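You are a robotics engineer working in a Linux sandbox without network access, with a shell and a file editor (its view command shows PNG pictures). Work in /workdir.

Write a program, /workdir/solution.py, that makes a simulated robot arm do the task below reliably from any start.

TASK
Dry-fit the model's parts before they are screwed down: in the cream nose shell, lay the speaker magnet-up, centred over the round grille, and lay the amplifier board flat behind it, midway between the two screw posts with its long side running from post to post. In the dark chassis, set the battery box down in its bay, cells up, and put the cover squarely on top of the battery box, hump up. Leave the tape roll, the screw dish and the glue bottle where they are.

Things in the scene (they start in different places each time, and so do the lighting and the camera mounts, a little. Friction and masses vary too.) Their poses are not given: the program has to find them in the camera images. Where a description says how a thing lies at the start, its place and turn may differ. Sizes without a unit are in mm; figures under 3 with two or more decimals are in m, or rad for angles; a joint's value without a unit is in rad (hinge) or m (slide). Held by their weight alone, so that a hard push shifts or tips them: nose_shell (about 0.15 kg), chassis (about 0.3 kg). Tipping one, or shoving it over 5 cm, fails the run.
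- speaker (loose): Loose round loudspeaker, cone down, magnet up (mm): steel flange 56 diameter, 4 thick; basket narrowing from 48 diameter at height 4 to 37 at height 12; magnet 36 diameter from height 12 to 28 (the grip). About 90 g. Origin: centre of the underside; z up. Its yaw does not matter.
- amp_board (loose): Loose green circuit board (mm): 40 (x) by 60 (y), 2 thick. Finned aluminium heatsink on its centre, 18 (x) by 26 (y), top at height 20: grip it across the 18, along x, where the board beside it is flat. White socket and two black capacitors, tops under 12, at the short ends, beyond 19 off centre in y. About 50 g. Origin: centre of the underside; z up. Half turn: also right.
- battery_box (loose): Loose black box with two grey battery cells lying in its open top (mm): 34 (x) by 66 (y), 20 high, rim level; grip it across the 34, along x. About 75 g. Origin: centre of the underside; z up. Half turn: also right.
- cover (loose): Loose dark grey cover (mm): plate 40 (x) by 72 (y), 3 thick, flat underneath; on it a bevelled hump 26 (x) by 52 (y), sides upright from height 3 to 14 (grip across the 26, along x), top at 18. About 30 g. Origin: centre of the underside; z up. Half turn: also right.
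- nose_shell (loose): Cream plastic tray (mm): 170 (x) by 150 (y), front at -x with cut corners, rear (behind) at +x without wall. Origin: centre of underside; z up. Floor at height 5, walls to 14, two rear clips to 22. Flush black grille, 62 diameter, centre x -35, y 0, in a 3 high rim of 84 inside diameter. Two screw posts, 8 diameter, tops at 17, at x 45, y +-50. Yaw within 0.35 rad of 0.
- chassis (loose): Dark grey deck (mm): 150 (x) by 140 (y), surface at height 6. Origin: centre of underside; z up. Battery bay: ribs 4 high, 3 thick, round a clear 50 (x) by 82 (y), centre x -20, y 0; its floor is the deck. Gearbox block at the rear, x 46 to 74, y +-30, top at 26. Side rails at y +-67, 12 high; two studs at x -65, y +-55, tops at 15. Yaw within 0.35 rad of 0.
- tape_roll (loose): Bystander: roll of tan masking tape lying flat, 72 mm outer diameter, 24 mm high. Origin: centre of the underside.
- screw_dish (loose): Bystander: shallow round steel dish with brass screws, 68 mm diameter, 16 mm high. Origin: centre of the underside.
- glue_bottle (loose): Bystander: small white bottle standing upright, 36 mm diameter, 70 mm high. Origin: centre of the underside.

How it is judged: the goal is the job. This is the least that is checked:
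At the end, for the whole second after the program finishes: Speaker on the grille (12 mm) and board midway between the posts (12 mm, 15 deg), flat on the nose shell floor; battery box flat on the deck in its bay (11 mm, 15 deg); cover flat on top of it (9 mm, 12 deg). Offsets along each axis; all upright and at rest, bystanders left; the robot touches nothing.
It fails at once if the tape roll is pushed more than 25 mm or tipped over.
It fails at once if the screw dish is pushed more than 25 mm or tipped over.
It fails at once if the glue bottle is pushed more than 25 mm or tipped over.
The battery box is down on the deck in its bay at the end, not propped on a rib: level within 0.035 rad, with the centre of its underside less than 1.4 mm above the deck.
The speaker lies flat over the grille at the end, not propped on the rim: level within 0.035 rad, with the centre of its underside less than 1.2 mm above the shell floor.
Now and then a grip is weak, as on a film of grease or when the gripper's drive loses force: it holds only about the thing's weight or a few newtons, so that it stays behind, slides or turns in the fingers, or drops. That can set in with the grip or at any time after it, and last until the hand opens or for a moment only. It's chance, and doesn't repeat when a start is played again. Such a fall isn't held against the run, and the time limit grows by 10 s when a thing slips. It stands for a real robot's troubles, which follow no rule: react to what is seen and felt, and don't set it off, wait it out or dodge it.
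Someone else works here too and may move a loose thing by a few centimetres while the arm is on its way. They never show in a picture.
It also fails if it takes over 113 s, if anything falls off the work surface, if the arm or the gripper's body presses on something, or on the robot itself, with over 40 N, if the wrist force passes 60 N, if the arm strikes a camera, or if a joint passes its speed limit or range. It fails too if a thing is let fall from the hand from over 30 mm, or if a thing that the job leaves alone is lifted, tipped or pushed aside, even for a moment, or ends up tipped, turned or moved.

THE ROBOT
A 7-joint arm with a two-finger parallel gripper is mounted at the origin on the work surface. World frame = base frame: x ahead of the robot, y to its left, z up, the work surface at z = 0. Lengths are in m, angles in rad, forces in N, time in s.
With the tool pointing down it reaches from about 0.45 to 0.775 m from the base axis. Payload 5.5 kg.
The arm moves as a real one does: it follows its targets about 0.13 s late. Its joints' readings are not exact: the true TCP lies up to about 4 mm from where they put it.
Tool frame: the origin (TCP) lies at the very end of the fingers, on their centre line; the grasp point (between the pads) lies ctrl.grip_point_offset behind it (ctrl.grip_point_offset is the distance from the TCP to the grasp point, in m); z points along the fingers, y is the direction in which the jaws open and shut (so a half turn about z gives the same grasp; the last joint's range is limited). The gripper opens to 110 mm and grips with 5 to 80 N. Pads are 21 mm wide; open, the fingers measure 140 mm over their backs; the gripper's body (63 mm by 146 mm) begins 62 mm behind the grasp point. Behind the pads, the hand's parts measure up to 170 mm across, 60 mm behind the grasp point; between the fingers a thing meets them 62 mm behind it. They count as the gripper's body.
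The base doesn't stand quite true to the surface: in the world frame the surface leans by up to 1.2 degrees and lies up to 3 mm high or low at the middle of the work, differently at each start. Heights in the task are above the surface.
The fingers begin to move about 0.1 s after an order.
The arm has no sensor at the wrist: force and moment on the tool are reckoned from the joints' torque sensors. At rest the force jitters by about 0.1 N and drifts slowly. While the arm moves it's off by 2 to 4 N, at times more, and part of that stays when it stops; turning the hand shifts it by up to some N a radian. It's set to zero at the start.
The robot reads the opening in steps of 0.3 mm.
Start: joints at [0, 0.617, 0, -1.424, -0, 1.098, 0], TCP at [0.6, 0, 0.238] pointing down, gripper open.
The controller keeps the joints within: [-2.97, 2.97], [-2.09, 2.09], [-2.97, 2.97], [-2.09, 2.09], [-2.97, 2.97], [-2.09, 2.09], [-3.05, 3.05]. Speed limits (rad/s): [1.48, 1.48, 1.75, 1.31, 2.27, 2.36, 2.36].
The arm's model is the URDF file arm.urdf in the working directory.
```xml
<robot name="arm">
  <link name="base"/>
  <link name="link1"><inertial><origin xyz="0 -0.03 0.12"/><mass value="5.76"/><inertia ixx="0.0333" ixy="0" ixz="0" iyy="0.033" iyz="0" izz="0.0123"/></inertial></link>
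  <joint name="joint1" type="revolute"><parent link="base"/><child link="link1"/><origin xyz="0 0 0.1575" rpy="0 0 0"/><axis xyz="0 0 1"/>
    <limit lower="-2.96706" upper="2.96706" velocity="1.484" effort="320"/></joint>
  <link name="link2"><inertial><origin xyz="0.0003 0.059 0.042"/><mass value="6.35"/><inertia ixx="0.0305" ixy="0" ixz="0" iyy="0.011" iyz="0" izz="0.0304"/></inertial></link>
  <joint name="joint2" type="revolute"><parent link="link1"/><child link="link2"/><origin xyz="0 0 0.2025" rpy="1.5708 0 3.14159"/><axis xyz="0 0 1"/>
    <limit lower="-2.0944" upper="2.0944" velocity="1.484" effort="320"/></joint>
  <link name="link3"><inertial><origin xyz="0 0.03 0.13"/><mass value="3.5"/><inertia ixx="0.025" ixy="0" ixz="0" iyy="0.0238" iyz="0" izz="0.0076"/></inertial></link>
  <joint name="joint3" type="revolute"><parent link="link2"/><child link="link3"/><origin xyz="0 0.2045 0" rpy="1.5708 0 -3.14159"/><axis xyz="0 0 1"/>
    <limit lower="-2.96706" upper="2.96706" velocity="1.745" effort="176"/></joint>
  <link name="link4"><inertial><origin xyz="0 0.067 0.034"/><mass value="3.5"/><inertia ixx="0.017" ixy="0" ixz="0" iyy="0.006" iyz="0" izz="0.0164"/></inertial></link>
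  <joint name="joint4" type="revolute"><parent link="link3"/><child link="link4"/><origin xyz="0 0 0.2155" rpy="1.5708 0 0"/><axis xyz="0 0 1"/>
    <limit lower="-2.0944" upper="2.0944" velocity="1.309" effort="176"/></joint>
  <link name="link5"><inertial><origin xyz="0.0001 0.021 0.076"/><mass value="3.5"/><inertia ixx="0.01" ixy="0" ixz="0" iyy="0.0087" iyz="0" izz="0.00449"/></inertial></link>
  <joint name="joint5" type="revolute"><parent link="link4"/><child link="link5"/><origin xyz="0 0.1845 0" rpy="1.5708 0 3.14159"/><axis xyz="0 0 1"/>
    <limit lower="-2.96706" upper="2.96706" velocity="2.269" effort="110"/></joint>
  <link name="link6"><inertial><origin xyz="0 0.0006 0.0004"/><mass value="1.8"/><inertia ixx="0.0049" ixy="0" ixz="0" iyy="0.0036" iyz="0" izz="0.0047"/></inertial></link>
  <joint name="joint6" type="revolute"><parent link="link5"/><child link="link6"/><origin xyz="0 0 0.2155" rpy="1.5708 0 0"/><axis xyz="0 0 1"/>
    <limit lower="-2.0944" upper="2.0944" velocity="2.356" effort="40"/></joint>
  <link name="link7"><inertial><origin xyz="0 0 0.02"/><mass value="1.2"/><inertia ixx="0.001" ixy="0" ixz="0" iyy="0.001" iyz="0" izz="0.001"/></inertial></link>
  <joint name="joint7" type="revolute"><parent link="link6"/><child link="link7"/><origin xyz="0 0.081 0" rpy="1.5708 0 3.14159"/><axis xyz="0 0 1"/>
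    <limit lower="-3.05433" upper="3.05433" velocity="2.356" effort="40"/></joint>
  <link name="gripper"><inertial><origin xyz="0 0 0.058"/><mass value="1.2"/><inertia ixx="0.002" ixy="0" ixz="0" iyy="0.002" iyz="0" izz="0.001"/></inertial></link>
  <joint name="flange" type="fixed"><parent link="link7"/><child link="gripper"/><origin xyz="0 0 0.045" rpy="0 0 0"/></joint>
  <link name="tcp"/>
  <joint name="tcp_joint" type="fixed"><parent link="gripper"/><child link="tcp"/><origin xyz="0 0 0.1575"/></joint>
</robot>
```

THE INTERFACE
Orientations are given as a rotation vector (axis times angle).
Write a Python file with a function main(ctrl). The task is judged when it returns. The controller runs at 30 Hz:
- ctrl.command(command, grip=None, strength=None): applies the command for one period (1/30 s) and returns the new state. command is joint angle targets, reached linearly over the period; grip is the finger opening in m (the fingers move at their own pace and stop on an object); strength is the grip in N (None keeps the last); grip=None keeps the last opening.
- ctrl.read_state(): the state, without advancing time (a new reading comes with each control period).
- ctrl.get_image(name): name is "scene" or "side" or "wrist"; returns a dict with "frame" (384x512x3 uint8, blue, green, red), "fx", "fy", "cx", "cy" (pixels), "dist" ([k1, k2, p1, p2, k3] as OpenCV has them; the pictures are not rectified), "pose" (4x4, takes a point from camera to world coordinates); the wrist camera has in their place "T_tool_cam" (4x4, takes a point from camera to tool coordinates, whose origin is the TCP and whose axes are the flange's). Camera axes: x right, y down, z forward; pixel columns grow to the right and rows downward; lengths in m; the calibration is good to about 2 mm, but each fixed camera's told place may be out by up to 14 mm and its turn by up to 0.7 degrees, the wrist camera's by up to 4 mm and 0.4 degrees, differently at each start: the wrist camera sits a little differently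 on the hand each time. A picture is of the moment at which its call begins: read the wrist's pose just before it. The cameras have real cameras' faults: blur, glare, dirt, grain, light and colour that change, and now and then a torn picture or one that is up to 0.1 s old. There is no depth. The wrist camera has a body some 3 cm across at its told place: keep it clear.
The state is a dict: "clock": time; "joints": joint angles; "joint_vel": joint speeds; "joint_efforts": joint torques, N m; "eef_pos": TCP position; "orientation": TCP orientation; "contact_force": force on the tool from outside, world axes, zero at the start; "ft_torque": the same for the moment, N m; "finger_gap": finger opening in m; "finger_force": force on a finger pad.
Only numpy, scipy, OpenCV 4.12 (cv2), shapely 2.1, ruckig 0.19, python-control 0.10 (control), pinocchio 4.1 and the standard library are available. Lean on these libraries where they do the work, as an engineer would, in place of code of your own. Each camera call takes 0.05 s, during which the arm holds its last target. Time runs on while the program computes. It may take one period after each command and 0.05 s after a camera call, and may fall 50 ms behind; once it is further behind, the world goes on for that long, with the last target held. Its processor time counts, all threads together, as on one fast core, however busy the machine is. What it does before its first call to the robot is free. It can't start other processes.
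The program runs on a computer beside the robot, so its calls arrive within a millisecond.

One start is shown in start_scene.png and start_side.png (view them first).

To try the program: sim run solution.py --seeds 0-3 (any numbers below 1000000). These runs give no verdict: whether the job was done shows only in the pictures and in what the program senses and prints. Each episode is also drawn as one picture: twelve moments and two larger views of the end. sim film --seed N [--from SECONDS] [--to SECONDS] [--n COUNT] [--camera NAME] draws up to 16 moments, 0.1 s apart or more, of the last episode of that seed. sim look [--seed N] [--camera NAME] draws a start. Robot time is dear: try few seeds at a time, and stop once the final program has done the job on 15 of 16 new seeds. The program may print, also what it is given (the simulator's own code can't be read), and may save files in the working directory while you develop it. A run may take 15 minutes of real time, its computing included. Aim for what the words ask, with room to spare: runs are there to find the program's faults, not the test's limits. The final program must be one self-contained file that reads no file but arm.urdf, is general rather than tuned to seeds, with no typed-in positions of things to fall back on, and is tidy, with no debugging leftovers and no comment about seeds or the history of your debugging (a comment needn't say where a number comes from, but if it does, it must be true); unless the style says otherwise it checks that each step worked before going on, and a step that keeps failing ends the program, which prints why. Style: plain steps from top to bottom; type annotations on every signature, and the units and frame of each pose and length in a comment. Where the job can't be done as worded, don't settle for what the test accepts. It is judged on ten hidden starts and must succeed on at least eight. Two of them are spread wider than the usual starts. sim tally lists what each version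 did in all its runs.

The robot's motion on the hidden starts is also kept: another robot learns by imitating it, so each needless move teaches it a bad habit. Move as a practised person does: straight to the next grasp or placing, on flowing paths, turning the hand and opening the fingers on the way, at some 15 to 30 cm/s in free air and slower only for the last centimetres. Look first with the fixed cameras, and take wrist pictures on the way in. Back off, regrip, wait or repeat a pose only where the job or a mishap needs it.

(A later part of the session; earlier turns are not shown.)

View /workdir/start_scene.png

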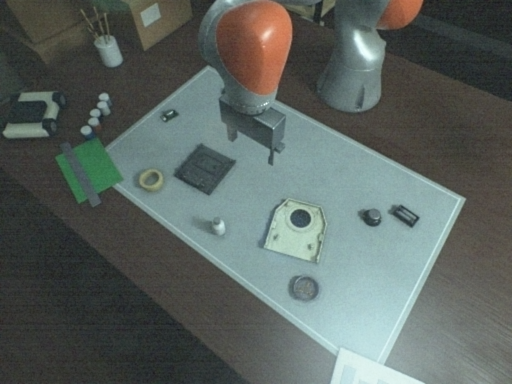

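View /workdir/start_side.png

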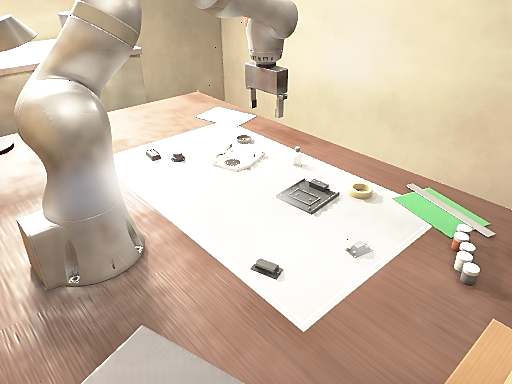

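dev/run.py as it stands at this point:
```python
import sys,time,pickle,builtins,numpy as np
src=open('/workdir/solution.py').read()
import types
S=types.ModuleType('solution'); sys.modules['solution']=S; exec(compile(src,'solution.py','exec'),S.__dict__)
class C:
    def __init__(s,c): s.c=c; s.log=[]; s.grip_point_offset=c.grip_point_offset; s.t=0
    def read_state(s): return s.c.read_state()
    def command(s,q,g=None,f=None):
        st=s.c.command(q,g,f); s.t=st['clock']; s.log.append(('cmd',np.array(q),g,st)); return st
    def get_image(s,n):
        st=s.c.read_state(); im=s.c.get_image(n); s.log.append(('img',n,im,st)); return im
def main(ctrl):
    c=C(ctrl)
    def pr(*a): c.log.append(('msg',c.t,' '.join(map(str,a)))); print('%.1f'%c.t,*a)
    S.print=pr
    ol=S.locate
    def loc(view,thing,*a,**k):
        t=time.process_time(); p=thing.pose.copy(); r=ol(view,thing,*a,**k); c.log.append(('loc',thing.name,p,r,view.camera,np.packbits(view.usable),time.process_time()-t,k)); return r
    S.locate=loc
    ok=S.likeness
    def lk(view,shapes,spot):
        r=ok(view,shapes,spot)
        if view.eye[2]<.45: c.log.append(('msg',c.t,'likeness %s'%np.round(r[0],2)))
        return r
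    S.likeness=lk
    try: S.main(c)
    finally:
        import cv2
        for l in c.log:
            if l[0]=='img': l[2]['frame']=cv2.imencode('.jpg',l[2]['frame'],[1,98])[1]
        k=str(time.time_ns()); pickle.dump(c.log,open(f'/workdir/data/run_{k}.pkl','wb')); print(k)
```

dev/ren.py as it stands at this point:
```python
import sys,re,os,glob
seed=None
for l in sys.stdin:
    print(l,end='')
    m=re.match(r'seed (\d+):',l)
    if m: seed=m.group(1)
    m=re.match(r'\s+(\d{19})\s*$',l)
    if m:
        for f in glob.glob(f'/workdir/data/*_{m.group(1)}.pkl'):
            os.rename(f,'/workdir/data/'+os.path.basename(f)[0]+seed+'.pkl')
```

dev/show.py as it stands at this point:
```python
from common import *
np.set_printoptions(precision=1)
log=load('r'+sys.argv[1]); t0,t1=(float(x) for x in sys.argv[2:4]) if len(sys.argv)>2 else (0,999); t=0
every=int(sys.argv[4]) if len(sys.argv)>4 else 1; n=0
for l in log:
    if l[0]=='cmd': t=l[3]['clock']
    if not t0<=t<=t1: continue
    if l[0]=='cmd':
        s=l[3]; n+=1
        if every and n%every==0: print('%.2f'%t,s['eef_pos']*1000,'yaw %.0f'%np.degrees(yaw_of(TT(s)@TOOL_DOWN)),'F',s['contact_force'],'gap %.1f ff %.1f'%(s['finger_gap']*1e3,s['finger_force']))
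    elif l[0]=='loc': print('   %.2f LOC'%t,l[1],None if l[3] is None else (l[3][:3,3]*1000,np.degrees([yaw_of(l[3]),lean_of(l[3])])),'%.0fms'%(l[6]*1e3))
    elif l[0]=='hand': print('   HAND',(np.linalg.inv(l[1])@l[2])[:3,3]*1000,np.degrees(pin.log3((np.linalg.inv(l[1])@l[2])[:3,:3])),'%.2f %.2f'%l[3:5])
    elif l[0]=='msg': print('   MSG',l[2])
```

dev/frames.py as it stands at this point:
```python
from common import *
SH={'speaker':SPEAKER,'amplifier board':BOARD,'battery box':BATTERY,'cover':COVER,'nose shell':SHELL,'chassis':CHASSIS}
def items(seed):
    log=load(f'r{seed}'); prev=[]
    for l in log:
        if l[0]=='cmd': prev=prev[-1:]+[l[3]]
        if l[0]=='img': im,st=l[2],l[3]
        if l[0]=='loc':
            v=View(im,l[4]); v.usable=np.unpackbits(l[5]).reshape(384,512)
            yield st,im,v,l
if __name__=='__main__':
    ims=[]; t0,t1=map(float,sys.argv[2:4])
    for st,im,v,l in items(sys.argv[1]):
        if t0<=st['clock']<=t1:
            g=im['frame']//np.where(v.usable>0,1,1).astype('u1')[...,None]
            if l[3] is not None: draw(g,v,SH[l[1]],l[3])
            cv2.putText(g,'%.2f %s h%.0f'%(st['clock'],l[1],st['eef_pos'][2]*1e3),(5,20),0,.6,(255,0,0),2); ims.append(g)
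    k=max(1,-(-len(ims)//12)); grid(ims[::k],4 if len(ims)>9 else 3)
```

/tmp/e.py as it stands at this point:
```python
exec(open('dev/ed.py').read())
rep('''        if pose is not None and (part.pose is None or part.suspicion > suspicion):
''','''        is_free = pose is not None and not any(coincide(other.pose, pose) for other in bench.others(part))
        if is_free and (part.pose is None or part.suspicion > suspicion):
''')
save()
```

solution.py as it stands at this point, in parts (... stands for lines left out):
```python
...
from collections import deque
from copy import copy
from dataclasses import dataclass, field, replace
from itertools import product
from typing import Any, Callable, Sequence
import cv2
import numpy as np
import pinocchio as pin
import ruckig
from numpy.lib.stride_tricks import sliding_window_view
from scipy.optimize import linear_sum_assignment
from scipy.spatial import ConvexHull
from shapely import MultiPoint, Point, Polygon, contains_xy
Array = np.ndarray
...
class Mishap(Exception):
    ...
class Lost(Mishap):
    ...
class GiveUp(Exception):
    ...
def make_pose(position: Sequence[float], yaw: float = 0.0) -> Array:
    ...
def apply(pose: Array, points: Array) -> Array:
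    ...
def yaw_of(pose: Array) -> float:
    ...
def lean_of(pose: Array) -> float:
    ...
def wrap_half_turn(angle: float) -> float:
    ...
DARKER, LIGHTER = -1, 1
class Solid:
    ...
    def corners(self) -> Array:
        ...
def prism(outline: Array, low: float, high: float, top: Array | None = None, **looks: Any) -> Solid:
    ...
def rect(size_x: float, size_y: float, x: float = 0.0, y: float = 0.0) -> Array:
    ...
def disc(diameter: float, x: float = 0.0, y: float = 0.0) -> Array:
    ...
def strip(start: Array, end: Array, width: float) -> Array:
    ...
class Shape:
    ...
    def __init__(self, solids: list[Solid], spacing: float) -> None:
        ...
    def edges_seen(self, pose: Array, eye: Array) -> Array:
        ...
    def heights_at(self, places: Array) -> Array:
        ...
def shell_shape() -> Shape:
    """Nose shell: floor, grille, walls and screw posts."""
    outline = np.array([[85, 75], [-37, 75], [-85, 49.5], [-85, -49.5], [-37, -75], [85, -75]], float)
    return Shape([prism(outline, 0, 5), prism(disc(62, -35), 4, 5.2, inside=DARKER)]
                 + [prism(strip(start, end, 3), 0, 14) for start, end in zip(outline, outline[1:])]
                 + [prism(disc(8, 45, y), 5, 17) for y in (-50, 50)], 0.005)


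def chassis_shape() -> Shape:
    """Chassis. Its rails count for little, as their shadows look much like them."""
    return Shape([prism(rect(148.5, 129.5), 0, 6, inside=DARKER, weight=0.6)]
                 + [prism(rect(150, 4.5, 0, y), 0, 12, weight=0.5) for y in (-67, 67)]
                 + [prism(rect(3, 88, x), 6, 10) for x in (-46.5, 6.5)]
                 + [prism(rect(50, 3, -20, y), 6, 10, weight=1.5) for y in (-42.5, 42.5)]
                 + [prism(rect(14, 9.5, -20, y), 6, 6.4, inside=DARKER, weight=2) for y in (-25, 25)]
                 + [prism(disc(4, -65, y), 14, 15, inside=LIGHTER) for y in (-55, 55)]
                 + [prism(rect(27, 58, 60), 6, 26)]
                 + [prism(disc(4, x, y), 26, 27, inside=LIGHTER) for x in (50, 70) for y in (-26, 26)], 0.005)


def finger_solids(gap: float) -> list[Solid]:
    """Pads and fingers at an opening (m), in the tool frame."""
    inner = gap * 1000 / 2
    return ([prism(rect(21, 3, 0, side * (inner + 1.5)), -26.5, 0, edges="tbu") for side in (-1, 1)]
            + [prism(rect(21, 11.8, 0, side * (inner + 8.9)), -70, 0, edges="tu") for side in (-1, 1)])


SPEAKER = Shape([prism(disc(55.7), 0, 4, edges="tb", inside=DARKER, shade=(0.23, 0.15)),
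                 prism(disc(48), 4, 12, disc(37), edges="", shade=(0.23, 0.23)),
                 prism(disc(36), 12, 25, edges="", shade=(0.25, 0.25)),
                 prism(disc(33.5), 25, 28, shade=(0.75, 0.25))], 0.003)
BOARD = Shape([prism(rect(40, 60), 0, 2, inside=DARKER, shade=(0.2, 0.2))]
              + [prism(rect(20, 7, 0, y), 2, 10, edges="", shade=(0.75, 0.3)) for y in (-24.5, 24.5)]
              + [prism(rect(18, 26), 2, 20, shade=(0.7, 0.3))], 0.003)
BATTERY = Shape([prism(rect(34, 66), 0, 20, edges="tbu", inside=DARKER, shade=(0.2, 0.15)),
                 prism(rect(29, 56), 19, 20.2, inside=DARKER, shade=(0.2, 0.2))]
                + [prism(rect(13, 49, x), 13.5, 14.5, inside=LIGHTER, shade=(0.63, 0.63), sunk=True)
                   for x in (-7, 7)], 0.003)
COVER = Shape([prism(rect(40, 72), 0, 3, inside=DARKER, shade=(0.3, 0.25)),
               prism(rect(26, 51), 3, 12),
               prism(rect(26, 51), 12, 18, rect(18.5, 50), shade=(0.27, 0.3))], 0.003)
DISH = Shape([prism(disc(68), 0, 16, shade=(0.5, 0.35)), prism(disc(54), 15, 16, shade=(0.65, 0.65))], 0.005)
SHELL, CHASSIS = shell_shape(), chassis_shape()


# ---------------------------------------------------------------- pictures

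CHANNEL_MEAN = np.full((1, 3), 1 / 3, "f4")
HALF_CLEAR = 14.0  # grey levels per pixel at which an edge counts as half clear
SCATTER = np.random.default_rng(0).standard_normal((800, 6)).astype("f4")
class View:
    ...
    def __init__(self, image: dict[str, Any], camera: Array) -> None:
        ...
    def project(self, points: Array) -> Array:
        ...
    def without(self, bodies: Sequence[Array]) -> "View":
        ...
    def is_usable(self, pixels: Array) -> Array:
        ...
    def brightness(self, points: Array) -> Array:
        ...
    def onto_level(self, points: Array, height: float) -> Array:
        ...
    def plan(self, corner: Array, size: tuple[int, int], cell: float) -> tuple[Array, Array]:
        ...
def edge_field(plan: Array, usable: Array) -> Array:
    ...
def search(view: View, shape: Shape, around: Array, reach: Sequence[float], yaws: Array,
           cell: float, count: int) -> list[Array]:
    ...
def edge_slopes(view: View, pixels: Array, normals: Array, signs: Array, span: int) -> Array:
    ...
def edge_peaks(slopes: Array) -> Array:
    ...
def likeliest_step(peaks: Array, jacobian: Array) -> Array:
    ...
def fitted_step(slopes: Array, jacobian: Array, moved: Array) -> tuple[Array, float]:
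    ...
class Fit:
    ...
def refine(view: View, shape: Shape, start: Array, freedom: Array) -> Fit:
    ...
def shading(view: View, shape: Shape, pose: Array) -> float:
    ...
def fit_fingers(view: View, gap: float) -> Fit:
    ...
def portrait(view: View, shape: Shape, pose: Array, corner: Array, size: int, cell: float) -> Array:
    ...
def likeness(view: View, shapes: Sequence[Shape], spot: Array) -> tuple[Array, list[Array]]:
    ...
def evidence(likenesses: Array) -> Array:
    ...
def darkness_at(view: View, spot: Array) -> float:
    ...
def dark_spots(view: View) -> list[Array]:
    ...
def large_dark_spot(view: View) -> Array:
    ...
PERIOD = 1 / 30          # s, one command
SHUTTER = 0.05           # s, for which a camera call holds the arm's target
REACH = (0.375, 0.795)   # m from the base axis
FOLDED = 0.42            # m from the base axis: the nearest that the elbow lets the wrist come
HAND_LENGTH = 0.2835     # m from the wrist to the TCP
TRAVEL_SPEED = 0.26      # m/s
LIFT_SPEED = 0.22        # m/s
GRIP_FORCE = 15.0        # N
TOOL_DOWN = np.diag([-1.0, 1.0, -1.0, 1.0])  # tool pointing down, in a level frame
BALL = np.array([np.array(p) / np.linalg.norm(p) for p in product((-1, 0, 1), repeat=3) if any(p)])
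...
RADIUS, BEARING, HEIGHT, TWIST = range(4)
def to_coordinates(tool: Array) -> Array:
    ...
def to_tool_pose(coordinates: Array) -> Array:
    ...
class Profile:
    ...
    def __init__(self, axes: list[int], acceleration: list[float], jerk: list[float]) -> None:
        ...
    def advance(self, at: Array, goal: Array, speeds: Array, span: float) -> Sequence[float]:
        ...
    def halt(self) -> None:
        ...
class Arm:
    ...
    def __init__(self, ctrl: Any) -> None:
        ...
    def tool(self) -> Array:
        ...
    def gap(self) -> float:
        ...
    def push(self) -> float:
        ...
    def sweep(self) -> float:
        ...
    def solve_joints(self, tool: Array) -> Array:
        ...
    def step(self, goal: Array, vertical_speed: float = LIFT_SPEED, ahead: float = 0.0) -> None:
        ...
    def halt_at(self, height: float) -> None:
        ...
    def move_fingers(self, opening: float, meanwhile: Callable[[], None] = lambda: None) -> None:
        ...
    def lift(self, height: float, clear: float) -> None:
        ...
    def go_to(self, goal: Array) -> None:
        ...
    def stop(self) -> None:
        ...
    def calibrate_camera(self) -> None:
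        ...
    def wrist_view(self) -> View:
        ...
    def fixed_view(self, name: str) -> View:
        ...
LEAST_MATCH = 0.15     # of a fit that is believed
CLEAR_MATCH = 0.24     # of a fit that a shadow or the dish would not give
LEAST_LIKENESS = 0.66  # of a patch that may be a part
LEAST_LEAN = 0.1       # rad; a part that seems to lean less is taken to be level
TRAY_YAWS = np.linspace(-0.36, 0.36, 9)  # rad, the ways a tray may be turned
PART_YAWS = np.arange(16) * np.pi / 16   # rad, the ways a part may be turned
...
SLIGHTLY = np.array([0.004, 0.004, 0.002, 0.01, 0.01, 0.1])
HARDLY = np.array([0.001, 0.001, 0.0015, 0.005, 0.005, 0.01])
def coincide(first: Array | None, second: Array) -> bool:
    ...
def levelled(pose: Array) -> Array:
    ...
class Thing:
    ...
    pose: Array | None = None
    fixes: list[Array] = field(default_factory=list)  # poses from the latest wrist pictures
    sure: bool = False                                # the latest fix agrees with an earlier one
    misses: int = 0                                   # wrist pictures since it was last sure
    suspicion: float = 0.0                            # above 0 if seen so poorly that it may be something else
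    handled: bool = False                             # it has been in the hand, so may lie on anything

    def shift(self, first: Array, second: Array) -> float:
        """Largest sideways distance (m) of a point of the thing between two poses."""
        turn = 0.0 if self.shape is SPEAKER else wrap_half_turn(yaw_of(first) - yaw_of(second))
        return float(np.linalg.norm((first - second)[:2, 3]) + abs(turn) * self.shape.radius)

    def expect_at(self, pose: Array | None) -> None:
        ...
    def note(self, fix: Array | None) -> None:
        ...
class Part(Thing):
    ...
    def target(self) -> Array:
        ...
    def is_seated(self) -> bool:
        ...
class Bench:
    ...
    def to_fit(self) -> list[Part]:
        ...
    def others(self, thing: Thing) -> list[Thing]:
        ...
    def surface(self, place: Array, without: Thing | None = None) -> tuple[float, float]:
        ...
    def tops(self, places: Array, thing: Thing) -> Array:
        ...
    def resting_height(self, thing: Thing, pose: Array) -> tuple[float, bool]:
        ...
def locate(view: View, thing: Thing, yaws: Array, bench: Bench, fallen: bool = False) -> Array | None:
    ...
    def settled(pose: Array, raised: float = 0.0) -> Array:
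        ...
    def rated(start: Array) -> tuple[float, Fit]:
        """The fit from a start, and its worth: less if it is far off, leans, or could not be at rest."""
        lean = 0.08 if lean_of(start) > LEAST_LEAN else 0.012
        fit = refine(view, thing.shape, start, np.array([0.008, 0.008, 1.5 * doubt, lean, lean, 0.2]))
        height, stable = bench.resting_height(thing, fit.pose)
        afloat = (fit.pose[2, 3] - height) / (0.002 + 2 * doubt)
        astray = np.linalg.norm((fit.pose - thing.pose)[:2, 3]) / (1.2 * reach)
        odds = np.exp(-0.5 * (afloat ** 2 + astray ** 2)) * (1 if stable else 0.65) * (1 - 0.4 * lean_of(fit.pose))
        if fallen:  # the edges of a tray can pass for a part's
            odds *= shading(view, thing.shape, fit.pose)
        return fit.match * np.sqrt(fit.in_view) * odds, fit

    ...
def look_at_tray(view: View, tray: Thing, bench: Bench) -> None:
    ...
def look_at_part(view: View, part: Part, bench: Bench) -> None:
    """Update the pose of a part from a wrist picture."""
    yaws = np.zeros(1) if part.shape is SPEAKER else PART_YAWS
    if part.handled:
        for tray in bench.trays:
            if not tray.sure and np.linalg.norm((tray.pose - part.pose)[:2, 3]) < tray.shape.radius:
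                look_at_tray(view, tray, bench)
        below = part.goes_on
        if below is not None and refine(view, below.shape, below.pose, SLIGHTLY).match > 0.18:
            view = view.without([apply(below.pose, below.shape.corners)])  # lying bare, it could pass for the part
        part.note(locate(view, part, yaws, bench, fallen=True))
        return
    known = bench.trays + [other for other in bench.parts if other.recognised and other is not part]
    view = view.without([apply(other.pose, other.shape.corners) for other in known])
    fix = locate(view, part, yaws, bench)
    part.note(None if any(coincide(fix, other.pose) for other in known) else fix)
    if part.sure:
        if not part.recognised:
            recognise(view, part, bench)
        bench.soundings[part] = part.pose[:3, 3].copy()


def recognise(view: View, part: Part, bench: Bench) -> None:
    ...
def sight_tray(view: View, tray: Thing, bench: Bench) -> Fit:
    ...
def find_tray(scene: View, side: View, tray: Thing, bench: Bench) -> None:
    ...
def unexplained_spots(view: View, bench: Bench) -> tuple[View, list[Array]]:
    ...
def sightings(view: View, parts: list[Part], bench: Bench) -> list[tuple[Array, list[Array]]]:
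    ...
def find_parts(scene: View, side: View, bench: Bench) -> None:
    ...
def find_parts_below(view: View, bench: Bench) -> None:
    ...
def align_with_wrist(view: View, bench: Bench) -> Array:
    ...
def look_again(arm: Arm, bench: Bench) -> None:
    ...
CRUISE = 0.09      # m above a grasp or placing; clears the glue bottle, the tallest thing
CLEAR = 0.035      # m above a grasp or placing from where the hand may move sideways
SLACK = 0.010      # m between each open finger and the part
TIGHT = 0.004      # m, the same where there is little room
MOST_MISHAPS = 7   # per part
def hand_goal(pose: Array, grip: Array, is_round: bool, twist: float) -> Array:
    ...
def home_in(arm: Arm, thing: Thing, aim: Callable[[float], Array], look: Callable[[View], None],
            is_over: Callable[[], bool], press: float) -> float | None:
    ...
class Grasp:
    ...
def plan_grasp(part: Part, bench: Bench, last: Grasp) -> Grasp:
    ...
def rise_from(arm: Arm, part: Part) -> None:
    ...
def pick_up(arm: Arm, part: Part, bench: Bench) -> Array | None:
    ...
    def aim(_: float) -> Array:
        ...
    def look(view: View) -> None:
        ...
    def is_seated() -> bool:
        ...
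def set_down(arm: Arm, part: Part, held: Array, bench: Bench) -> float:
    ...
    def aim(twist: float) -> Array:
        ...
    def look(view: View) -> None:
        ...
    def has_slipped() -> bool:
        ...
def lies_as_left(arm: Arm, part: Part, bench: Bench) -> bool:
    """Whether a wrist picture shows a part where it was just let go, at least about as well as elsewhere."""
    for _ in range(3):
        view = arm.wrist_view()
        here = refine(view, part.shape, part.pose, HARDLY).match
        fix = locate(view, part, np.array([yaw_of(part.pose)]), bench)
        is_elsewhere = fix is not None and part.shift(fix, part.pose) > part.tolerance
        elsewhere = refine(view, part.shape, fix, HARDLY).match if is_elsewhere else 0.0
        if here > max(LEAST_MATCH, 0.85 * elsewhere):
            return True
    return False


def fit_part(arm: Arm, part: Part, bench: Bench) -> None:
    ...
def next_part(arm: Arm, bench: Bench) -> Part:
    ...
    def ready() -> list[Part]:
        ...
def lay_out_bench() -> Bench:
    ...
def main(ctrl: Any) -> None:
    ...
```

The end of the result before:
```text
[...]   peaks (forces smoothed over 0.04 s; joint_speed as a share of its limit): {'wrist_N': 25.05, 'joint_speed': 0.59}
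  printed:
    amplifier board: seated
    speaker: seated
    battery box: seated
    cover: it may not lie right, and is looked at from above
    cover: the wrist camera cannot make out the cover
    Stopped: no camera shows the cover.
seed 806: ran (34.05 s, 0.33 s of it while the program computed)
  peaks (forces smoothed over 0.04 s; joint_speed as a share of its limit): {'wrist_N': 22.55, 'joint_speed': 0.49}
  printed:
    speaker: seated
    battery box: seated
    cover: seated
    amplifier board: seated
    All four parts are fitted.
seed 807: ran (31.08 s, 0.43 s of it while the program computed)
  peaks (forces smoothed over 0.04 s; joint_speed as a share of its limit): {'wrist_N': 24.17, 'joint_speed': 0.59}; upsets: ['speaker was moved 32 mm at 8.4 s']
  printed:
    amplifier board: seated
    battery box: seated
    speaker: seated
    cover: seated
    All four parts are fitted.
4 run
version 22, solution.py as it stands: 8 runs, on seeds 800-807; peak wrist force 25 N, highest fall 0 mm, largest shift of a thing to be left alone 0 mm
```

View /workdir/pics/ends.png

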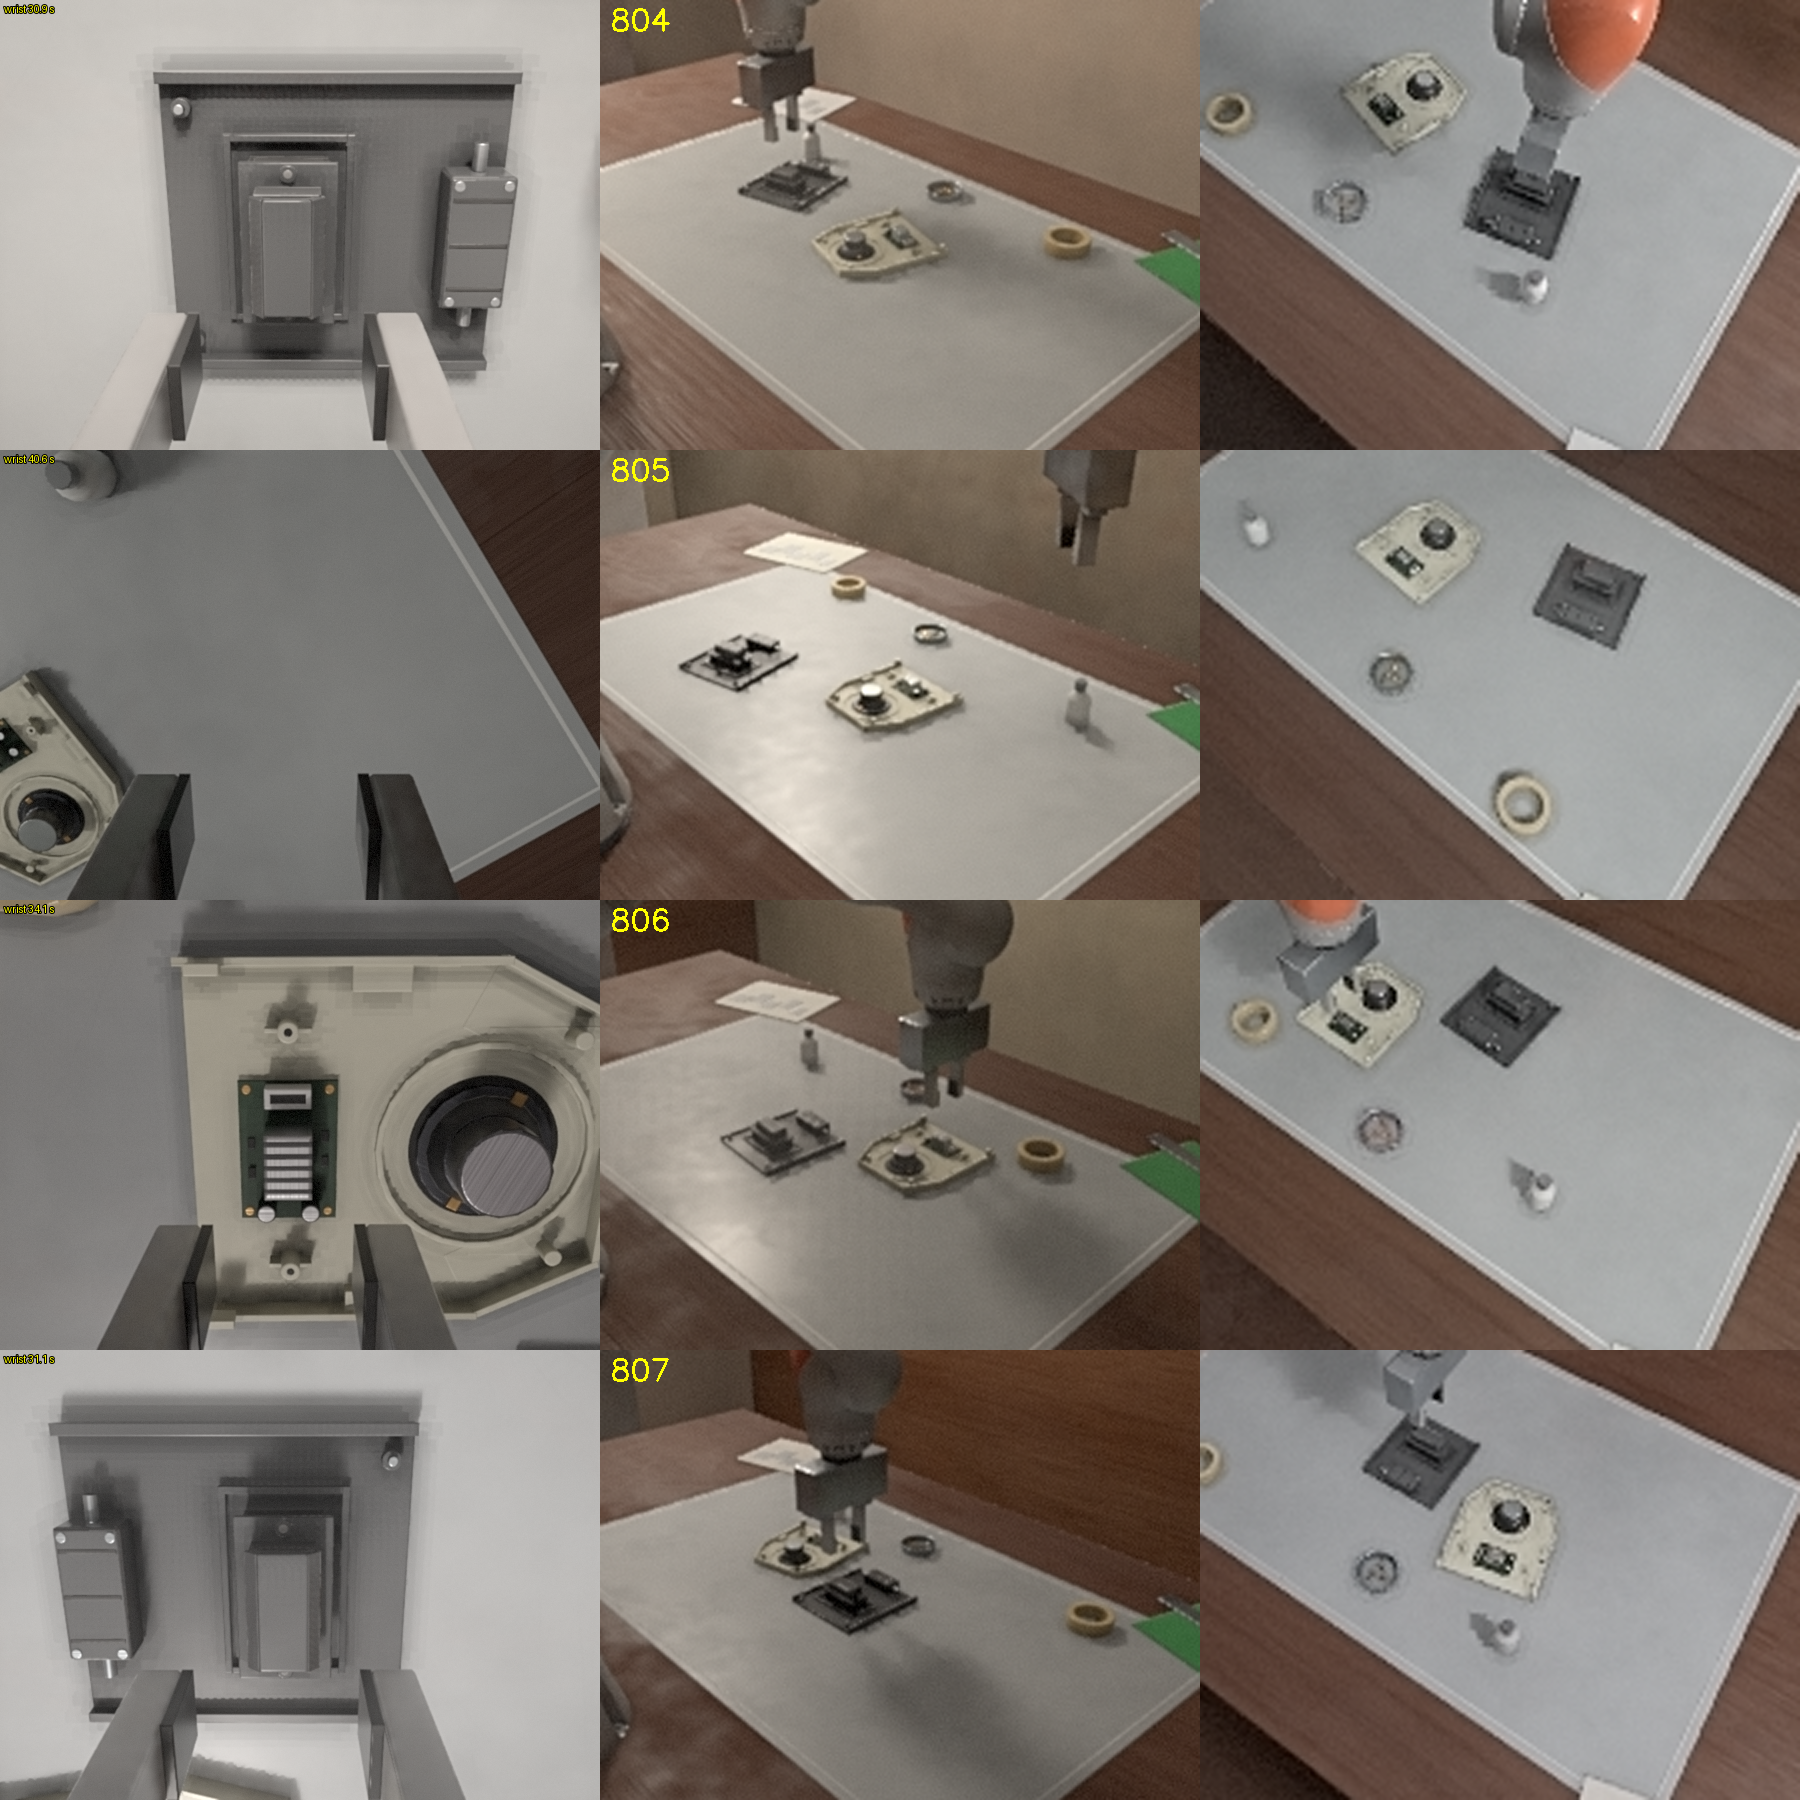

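```bash
cd /workdir; export OMP_NUM_THREADS=1 OPENBLAS_NUM_THREADS=1; sim film --seed 805 --from 25 --to 32.5 --n 16 --camera wrist; cp $(ls -t pics/part_*805.png | head -1) pics/f.png; cp solution.py dev/v22.py; sim run dev/run.py --seeds 805 | python3 dev/ren.py; python3 dev/show.py 805 22 36 0
```

View /workdir/pics/f.png

```text
picture: /workdir/pics/part_15_805.png
seed 805: ran (40.52 s, 0.82 s of it while the program computed)
  peaks (forces smoothed over 0.04 s; joint_speed as a share of its limit): {'wrist_N': 24.55, 'joint_speed': 0.66}
  printed:
    7.5 amplifier board: seated
    14.2 speaker: seated
    22.0 battery box: seated
    28.5 cover: it may not lie right, and is looked at from above
    31.7 cover: the wrist camera cannot make out the cover
    38.4 Stopped: no camera shows the cover.
    1799230502172007382
seed 805 drawn, picture: /workdir/pics/film_171_805.png
1 run
   22.04 LOC battery box (array([412.3, 182.5,   3.3]), array([12.1,  0. ])) 39ms
   MSG battery box: seated
   23.43 LOC cover (array([345.2, 316.5,  -1.8]), array([49.3,  0. ])) 52ms
   23.61 LOC cover (array([343.6, 317.9,  -4. ]), array([49.,  0.])) 56ms
   MSG likeness [0.95 0.73]
   23.79 LOC cover (array([343.6, 318.2,  -7.8]), array([49.2,  0. ])) 56ms
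   23.98 LOC cover (array([342.1, 318.9,  -2.8]), array([49.2,  0. ])) 51ms
   24.16 LOC cover (array([342.9, 318.6,  -5.8]), array([49.2,  0. ])) 44ms
   24.34 LOC cover (array([343.1, 318.5,  -6.4]), array([49.,  0.])) 52ms
   26.52 LOC chassis (array([431.9, 187.6,  -4.6]), array([11.7,  0. ])) 40ms
   26.71 LOC chassis (array([432.4, 185.2,  -3.5]), array([12.1,  0. ])) 52ms
   26.89 LOC chassis (array([432.3, 185.3,  -4.6]), array([12.1,  0. ])) 50ms
   27.07 LOC chassis (array([432.4, 185.2,  -4.6]), array([12.1,  0. ])) 57ms
   27.26 LOC chassis (array([432.5, 185.3,  -4.5]), array([12.,  0.])) 59ms
   27.44 LOC chassis (array([432.5, 185.3,  -4.6]), array([12.,  0.])) 56ms
   28.02 LOC cover None 48ms
   28.02 LOC cover None 48ms
   28.02 LOC cover None 48ms
   MSG cover: it may not lie right, and is looked at from above
   28.64 LOC cover None 99ms
   28.82 LOC cover (array([417.2, 182.2,  23.1]), array([12.2, 14.4])) 103ms
   29.01 LOC cover None 104ms
   29.19 LOC cover (array([486. , 205. ,  22.4]), array([12.9,  0. ])) 132ms
   29.66 LOC cover None 132ms
   29.90 LOC cover None 109ms
   30.08 LOC cover (array([488. , 155.1,  22.1]), array([106.5,   8. ])) 123ms
   30.76 LOC cover None 136ms
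   31.01 LOC cover None 121ms
   31.24 LOC cover None 104ms
   31.43 LOC cover None 135ms
   31.67 LOC cover (array([412.8, 181.1,  19.7]), array([11.5,  0. ])) 112ms
   MSG cover: the wrist camera cannot make out the cover
```

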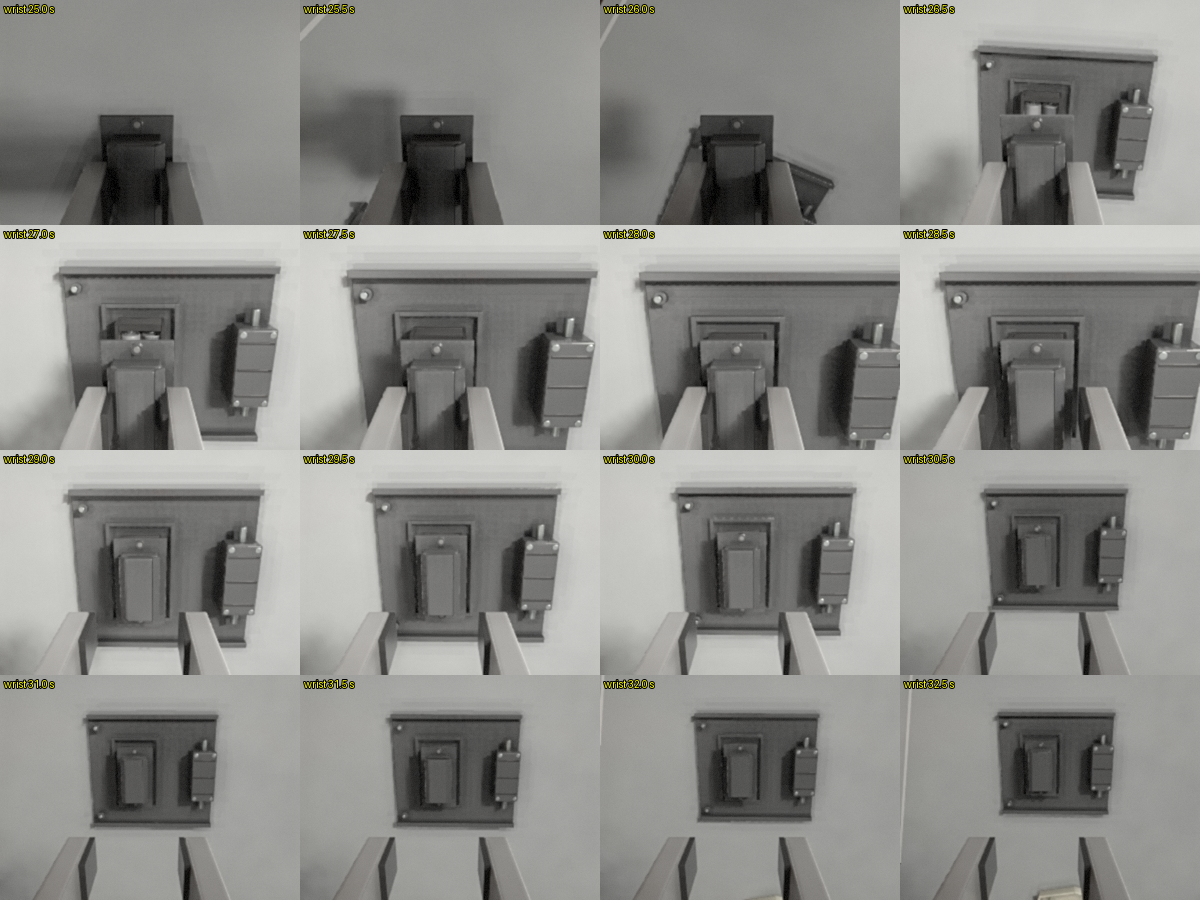

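```bash
cd /workdir; export OMP_NUM_THREADS=1 OPENBLAS_NUM_THREADS=1; cat > dev/t_cv.py <<'E'
from frames import *
import glob,re
from copy import copy
U=copy(COVER); U.lighter=COVER.lighter*0
for f in sorted(glob.glob('data/r[0-9]*.pkl')):
    seed=re.findall(r'r(\w+)\.pkl',f)[0]
    if seed[-1]=='a' or seed in('0','3','4','1','2'): continue
    first=True
    for st,im,v,l in items(seed):
        if l[1]=='cover' and l[2][2,3]>.015:
            if first: P=l[2]
            if first or seed=='805':
                s=View(im,l[4]).without([apply(TT(st),x.corners) for x in finger_solids(st['finger_gap'])])
                B=P@make_pose([0,0,-.02]); G=P@make_pose([.08,0,0])
                print(seed,'%.1f'%st['clock'],'signed %.2f free %.2f'%tuple(refine(s,c,P,HARDLY).match for c in(COVER,U)),'batt %.2f'%refine(s,BATTERY,B,SLIGHTLY).match,'shading %.2f'%shading(s,COVER,P),'usable %.2f'%(v.usable.sum()/s.usable.sum()))
            first=False
        if l[1]=='battery box' and l[2][2,3]>.0 and st['eef_pos'][2]<.03 and st['finger_gap']>.045 and np.hypot(*(l[2][:2,3]-st['eef_pos'][:2]))<.02 and seed in('805','707','703','500','603','607'):
            print('     bare box as cover: signed %.2f free %.2f'%tuple(refine(v,c,l[2]@make_pose([0,0,.02]),HARDLY).match for c in(COVER,U)))
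E
python3 dev/t_cv.py
```

```text
106 32.9 signed 0.23 free 0.26 batt 0.14 shading 1.00 usable 1.00
107 31.6 signed 0.23 free 0.30 batt 0.14 shading 1.00 usable 1.00
11 31.9 signed 0.24 free 0.28 batt 0.11 shading 1.00 usable 1.00
114 31.2 signed 0.22 free 0.31 batt 0.10 shading 1.00 usable 1.00
20 36.0 signed 0.25 free 0.36 batt 0.14 shading 1.00 usable 1.00
202 30.2 signed 0.21 free 0.30 batt 0.10 shading 1.00 usable 1.00
203 22.4 signed 0.26 free 0.32 batt 0.12 shading 1.00 usable 1.00
22 34.5 signed 0.26 free 0.33 batt 0.12 shading 1.00 usable 1.00
23 31.5 signed 0.23 free 0.27 batt 0.12 shading 1.00 usable 1.00
24 39.6 signed 0.13 free 0.17 batt 0.11 shading 1.00 usable 1.00
25 36.2 signed 0.19 free 0.25 batt 0.12 shading 1.00 usable 1.00
26 39.6 signed 0.20 free 0.24 batt 0.10 shading 1.00 usable 1.00
27 25.4 signed 0.20 free 0.25 batt 0.12 shading 1.00 usable 1.00
28 33.6 signed 0.18 free 0.25 batt 0.11 shading 1.00 usable 1.00
29 32.3 signed 0.28 free 0.34 batt 0.20 shading 1.00 usable 1.00
302 21.6 signed 0.30 free 0.35 batt 0.16 shading 1.00 usable 1.00
407 37.0 signed 0.27 free 0.35 batt 0.20 shading 1.00 usable 1.00
     bare box as cover: signed 0.22 free 0.22
     bare box as cover: signed 0.30 free 0.28
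500 28.8 signed 0.26 free 0.31 batt 0.18 shading 1.00 usable 1.00
     bare box as cover: signed 0.23 free 0.31
603 13.5 signed 0.27 free 0.31 batt 0.12 shading 1.00 usable 1.00
     bare box as cover: signed 0.18 free 0.18
     bare box as cover: signed 0.19 free 0.18
     bare box as cover: signed 0.25 free 0.25
607 33.5 signed 0.22 free 0.26 batt 0.13 shading 1.00 usable 1.00
625 33.1 signed 0.22 free 0.26 batt 0.11 shading 1.00 usable 1.00
     bare box as cover: signed 0.21 free 0.22
     bare box as cover: signed 0.25 free 0.30
703 29.1 signed 0.25 free 0.34 batt 0.13 shading 1.00 usable 1.00
     bare box as cover: signed 0.22 free 0.22
     bare box as cover: signed 0.29 free 0.32
707 22.1 signed 0.24 free 0.33 batt 0.13 shading 1.00 usable 1.00
     bare box as cover: signed 0.12 free 0.13
805 28.0 signed 0.14 free 0.19 batt 0.09 shading 1.00 usable 1.00
805 28.1 signed 0.14 free 0.18 batt 0.10 shading 1.00 usable 1.00
805 28.1 signed 0.15 free 0.19 batt 0.10 shading 1.00 usable 1.00
805 28.6 signed 0.10 free 0.15 batt 0.09 shading 1.00 usable 1.00
805 28.8 signed 0.12 free 0.19 batt 0.07 shading 1.00 usable 1.00
805 29.0 signed 0.13 free 0.20 batt 0.10 shading 1.00 usable 1.00
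805 29.2 signed 0.13 free 0.20 batt 0.10 shading 1.00 usable 1.00
805 29.7 signed 0.04 free 0.08 batt 0.03 shading 1.00 usable 1.00
805 29.9 signed 0.04 free 0.08 batt 0.03 shading 1.00 usable 1.00
805 30.1 signed 0.06 free 0.12 batt 0.04 shading 1.00 usable 1.00
805 30.8 signed 0.10 free 0.19 batt 0.08 shading 1.00 usable 1.00
805 31.0 signed 0.12 free 0.20 batt 0.08 shading 1.00 usable 1.00
805 31.2 signed 0.12 free 0.21 batt 0.10 shading 1.00 usable 1.00
805 31.4 signed 0.13 free 0.21 batt 0.09 shading 1.00 usable 1.00
805 31.7 signed 0.17 free 0.26 batt 0.10 shading 1.00 usable 1.00
```

```bash
cd /workdir; export OMP_NUM_THREADS=1 OPENBLAS_NUM_THREADS=1; cat > /tmp/e.py <<'E'
exec(open('dev/ed.py').read())
rep('''def chassis_shape() -> Shape:''','''GEARBOX = prism(rect(27, 58, 60), 6, 26)


def chassis_shape() -> Shape:''')
rep('+ [prism(rect(27, 58, 60), 6, 26)]','+ [GEARBOX]')
rep('''DISH = Shape(''','''COVER_ON_DARK = Shape([replace(solid, inside=0) for solid in COVER.solids], 0.003)
DISH = Shape(''')
rep('''    def shift(self, first''','''    @property
    def looks(self) -> Shape:
        """The shape to fit to pictures: once moved, the cover may lie on something as dark as itself."""
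        return COVER_ON_DARK if self.shape is COVER and self.handled else self.shape

    def shift(self, first''')
rep('fit = refine(view, thing.shape, start, np.array([0.008','fit = refine(view, thing.looks, start, np.array([0.008')
rep('refine(view, part.shape, part.pose, HARDLY)','refine(view, part.looks, part.pose, HARDLY)')
rep('refine(view, part.shape, fix, HARDLY)','refine(view, part.looks, fix, HARDLY)')
rep('here > max(LEAST_MATCH, 0.85 * elsewhere)','here > 0.85 * max(LEAST_MATCH, elsewhere)')
rep('''        below = part.goes_on
        if below is not None and refine''','''        if part.tray.shape is CHASSIS:
            view = view.without([apply(part.tray.pose, GEARBOX.corners)])  # it could pass for the part
        below = part.goes_on
        if below is not None and refine''')
rep('# lying bare, it could pass for the part','# so could this, lying bare')
save()
E
python3 /tmp/e.py; awk 'length>120' solution.py; cat dev/fault.py dev/fault.json; sim run dev/run.py --seeds 805 | python3 dev/ren.py
```

```text
# development only: injects faults to exercise the recovery steps
import json,numpy as np
exec(open('/workdir/dev/run.py').read().replace('def main(ctrl)','def base(ctrl)'))
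cfg=json.load(open('/workdir/dev/fault.json'))
def main(ctrl):
    todo=dict(cfg.get('drop',{})); cur={}
    osd=S.set_down
    def sd(arm,part,held,bench):
        cur.clear()
        if part.name in todo: cur.update(part=part,arm=arm,when=todo.pop(part.name),t0=arm.state['clock'])
        try: return osd(arm,part,held,bench)
        finally:
            if 'until' not in cur: cur.clear()
    S.set_down=sd
    oc=C.command
    def cmd(s,q,g=None,f=None):
        if 'part' in cur:
            p,a,(kind,v)=cur['part'],cur['arm'],cur['when']; d=(a.tool-p.target())[:3,3]
            if 'until' not in cur and ((kind=='t' and s.t-cur['t0']>v) or (kind=='d' and np.linalg.norm(d[:2])<v) or (kind=='h' and np.linalg.norm(d[:2])<.01 and d[2]<v)):
                cur['until']=s.t+.12; S.print('INJECT drop',p.name,np.round(d*1000))
            if 'until' in cur:
                if s.t<cur['until']: g=p.width+.003
                else: cur.clear()
        return oc(s,q,g,f)
    C.command=cmd
    if cfg.get('blind'):
        of=S.find_parts
        def fp(sc,si,b):
            hid=[p for p in b.parts if p.name==cfg['blind'] and p.pose is None]
            of(sc,si,b)
            for p in hid: p.pose=None
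        S.find_parts=fp
    if cfg.get('decoy'):
        of=S.find_parts; done=[]
        def fp(sc,si,b):
            of(sc,si,b)
            if done: return
            done.append(1)
            v=sc.without([S.apply(t.pose,t.shape.corners) for t in b.trays+b.parts if t.pose is not None])
            F=[S.likeness(v,[S.COVER,S.DISH],s) for s in S.dark_spots(v)[:9]]
            for k,j in((3,0),(2,1)):
                f=max(F,key=lambda f:f[0][j]-.5*f[0][1-j])
                if f[0][j]>.7: b.parts[k].pose=f[1][j]; S.print('INJECT decoy',b.parts[k].name,f[0],f[1][j][:2,3])
        S.find_parts=fp
    base(ctrl)
{"blind":"battery box"}
seed 805: ran (30.15 s, 0.32 s of it while the program computed)
  peaks (forces smoothed over 0.04 s; joint_speed as a share of its limit): {'wrist_N': 26.43, 'joint_speed': 0.53}
  printed:
    7.4 amplifier board: seated
    14.1 speaker: seated
    21.9 battery box: seated
    27.9 cover: seated
    28.3 All four parts are fitted.
    1799230579959577775
seed 805 drawn, picture: /workdir/pics/film_172_805.png
1 run
```

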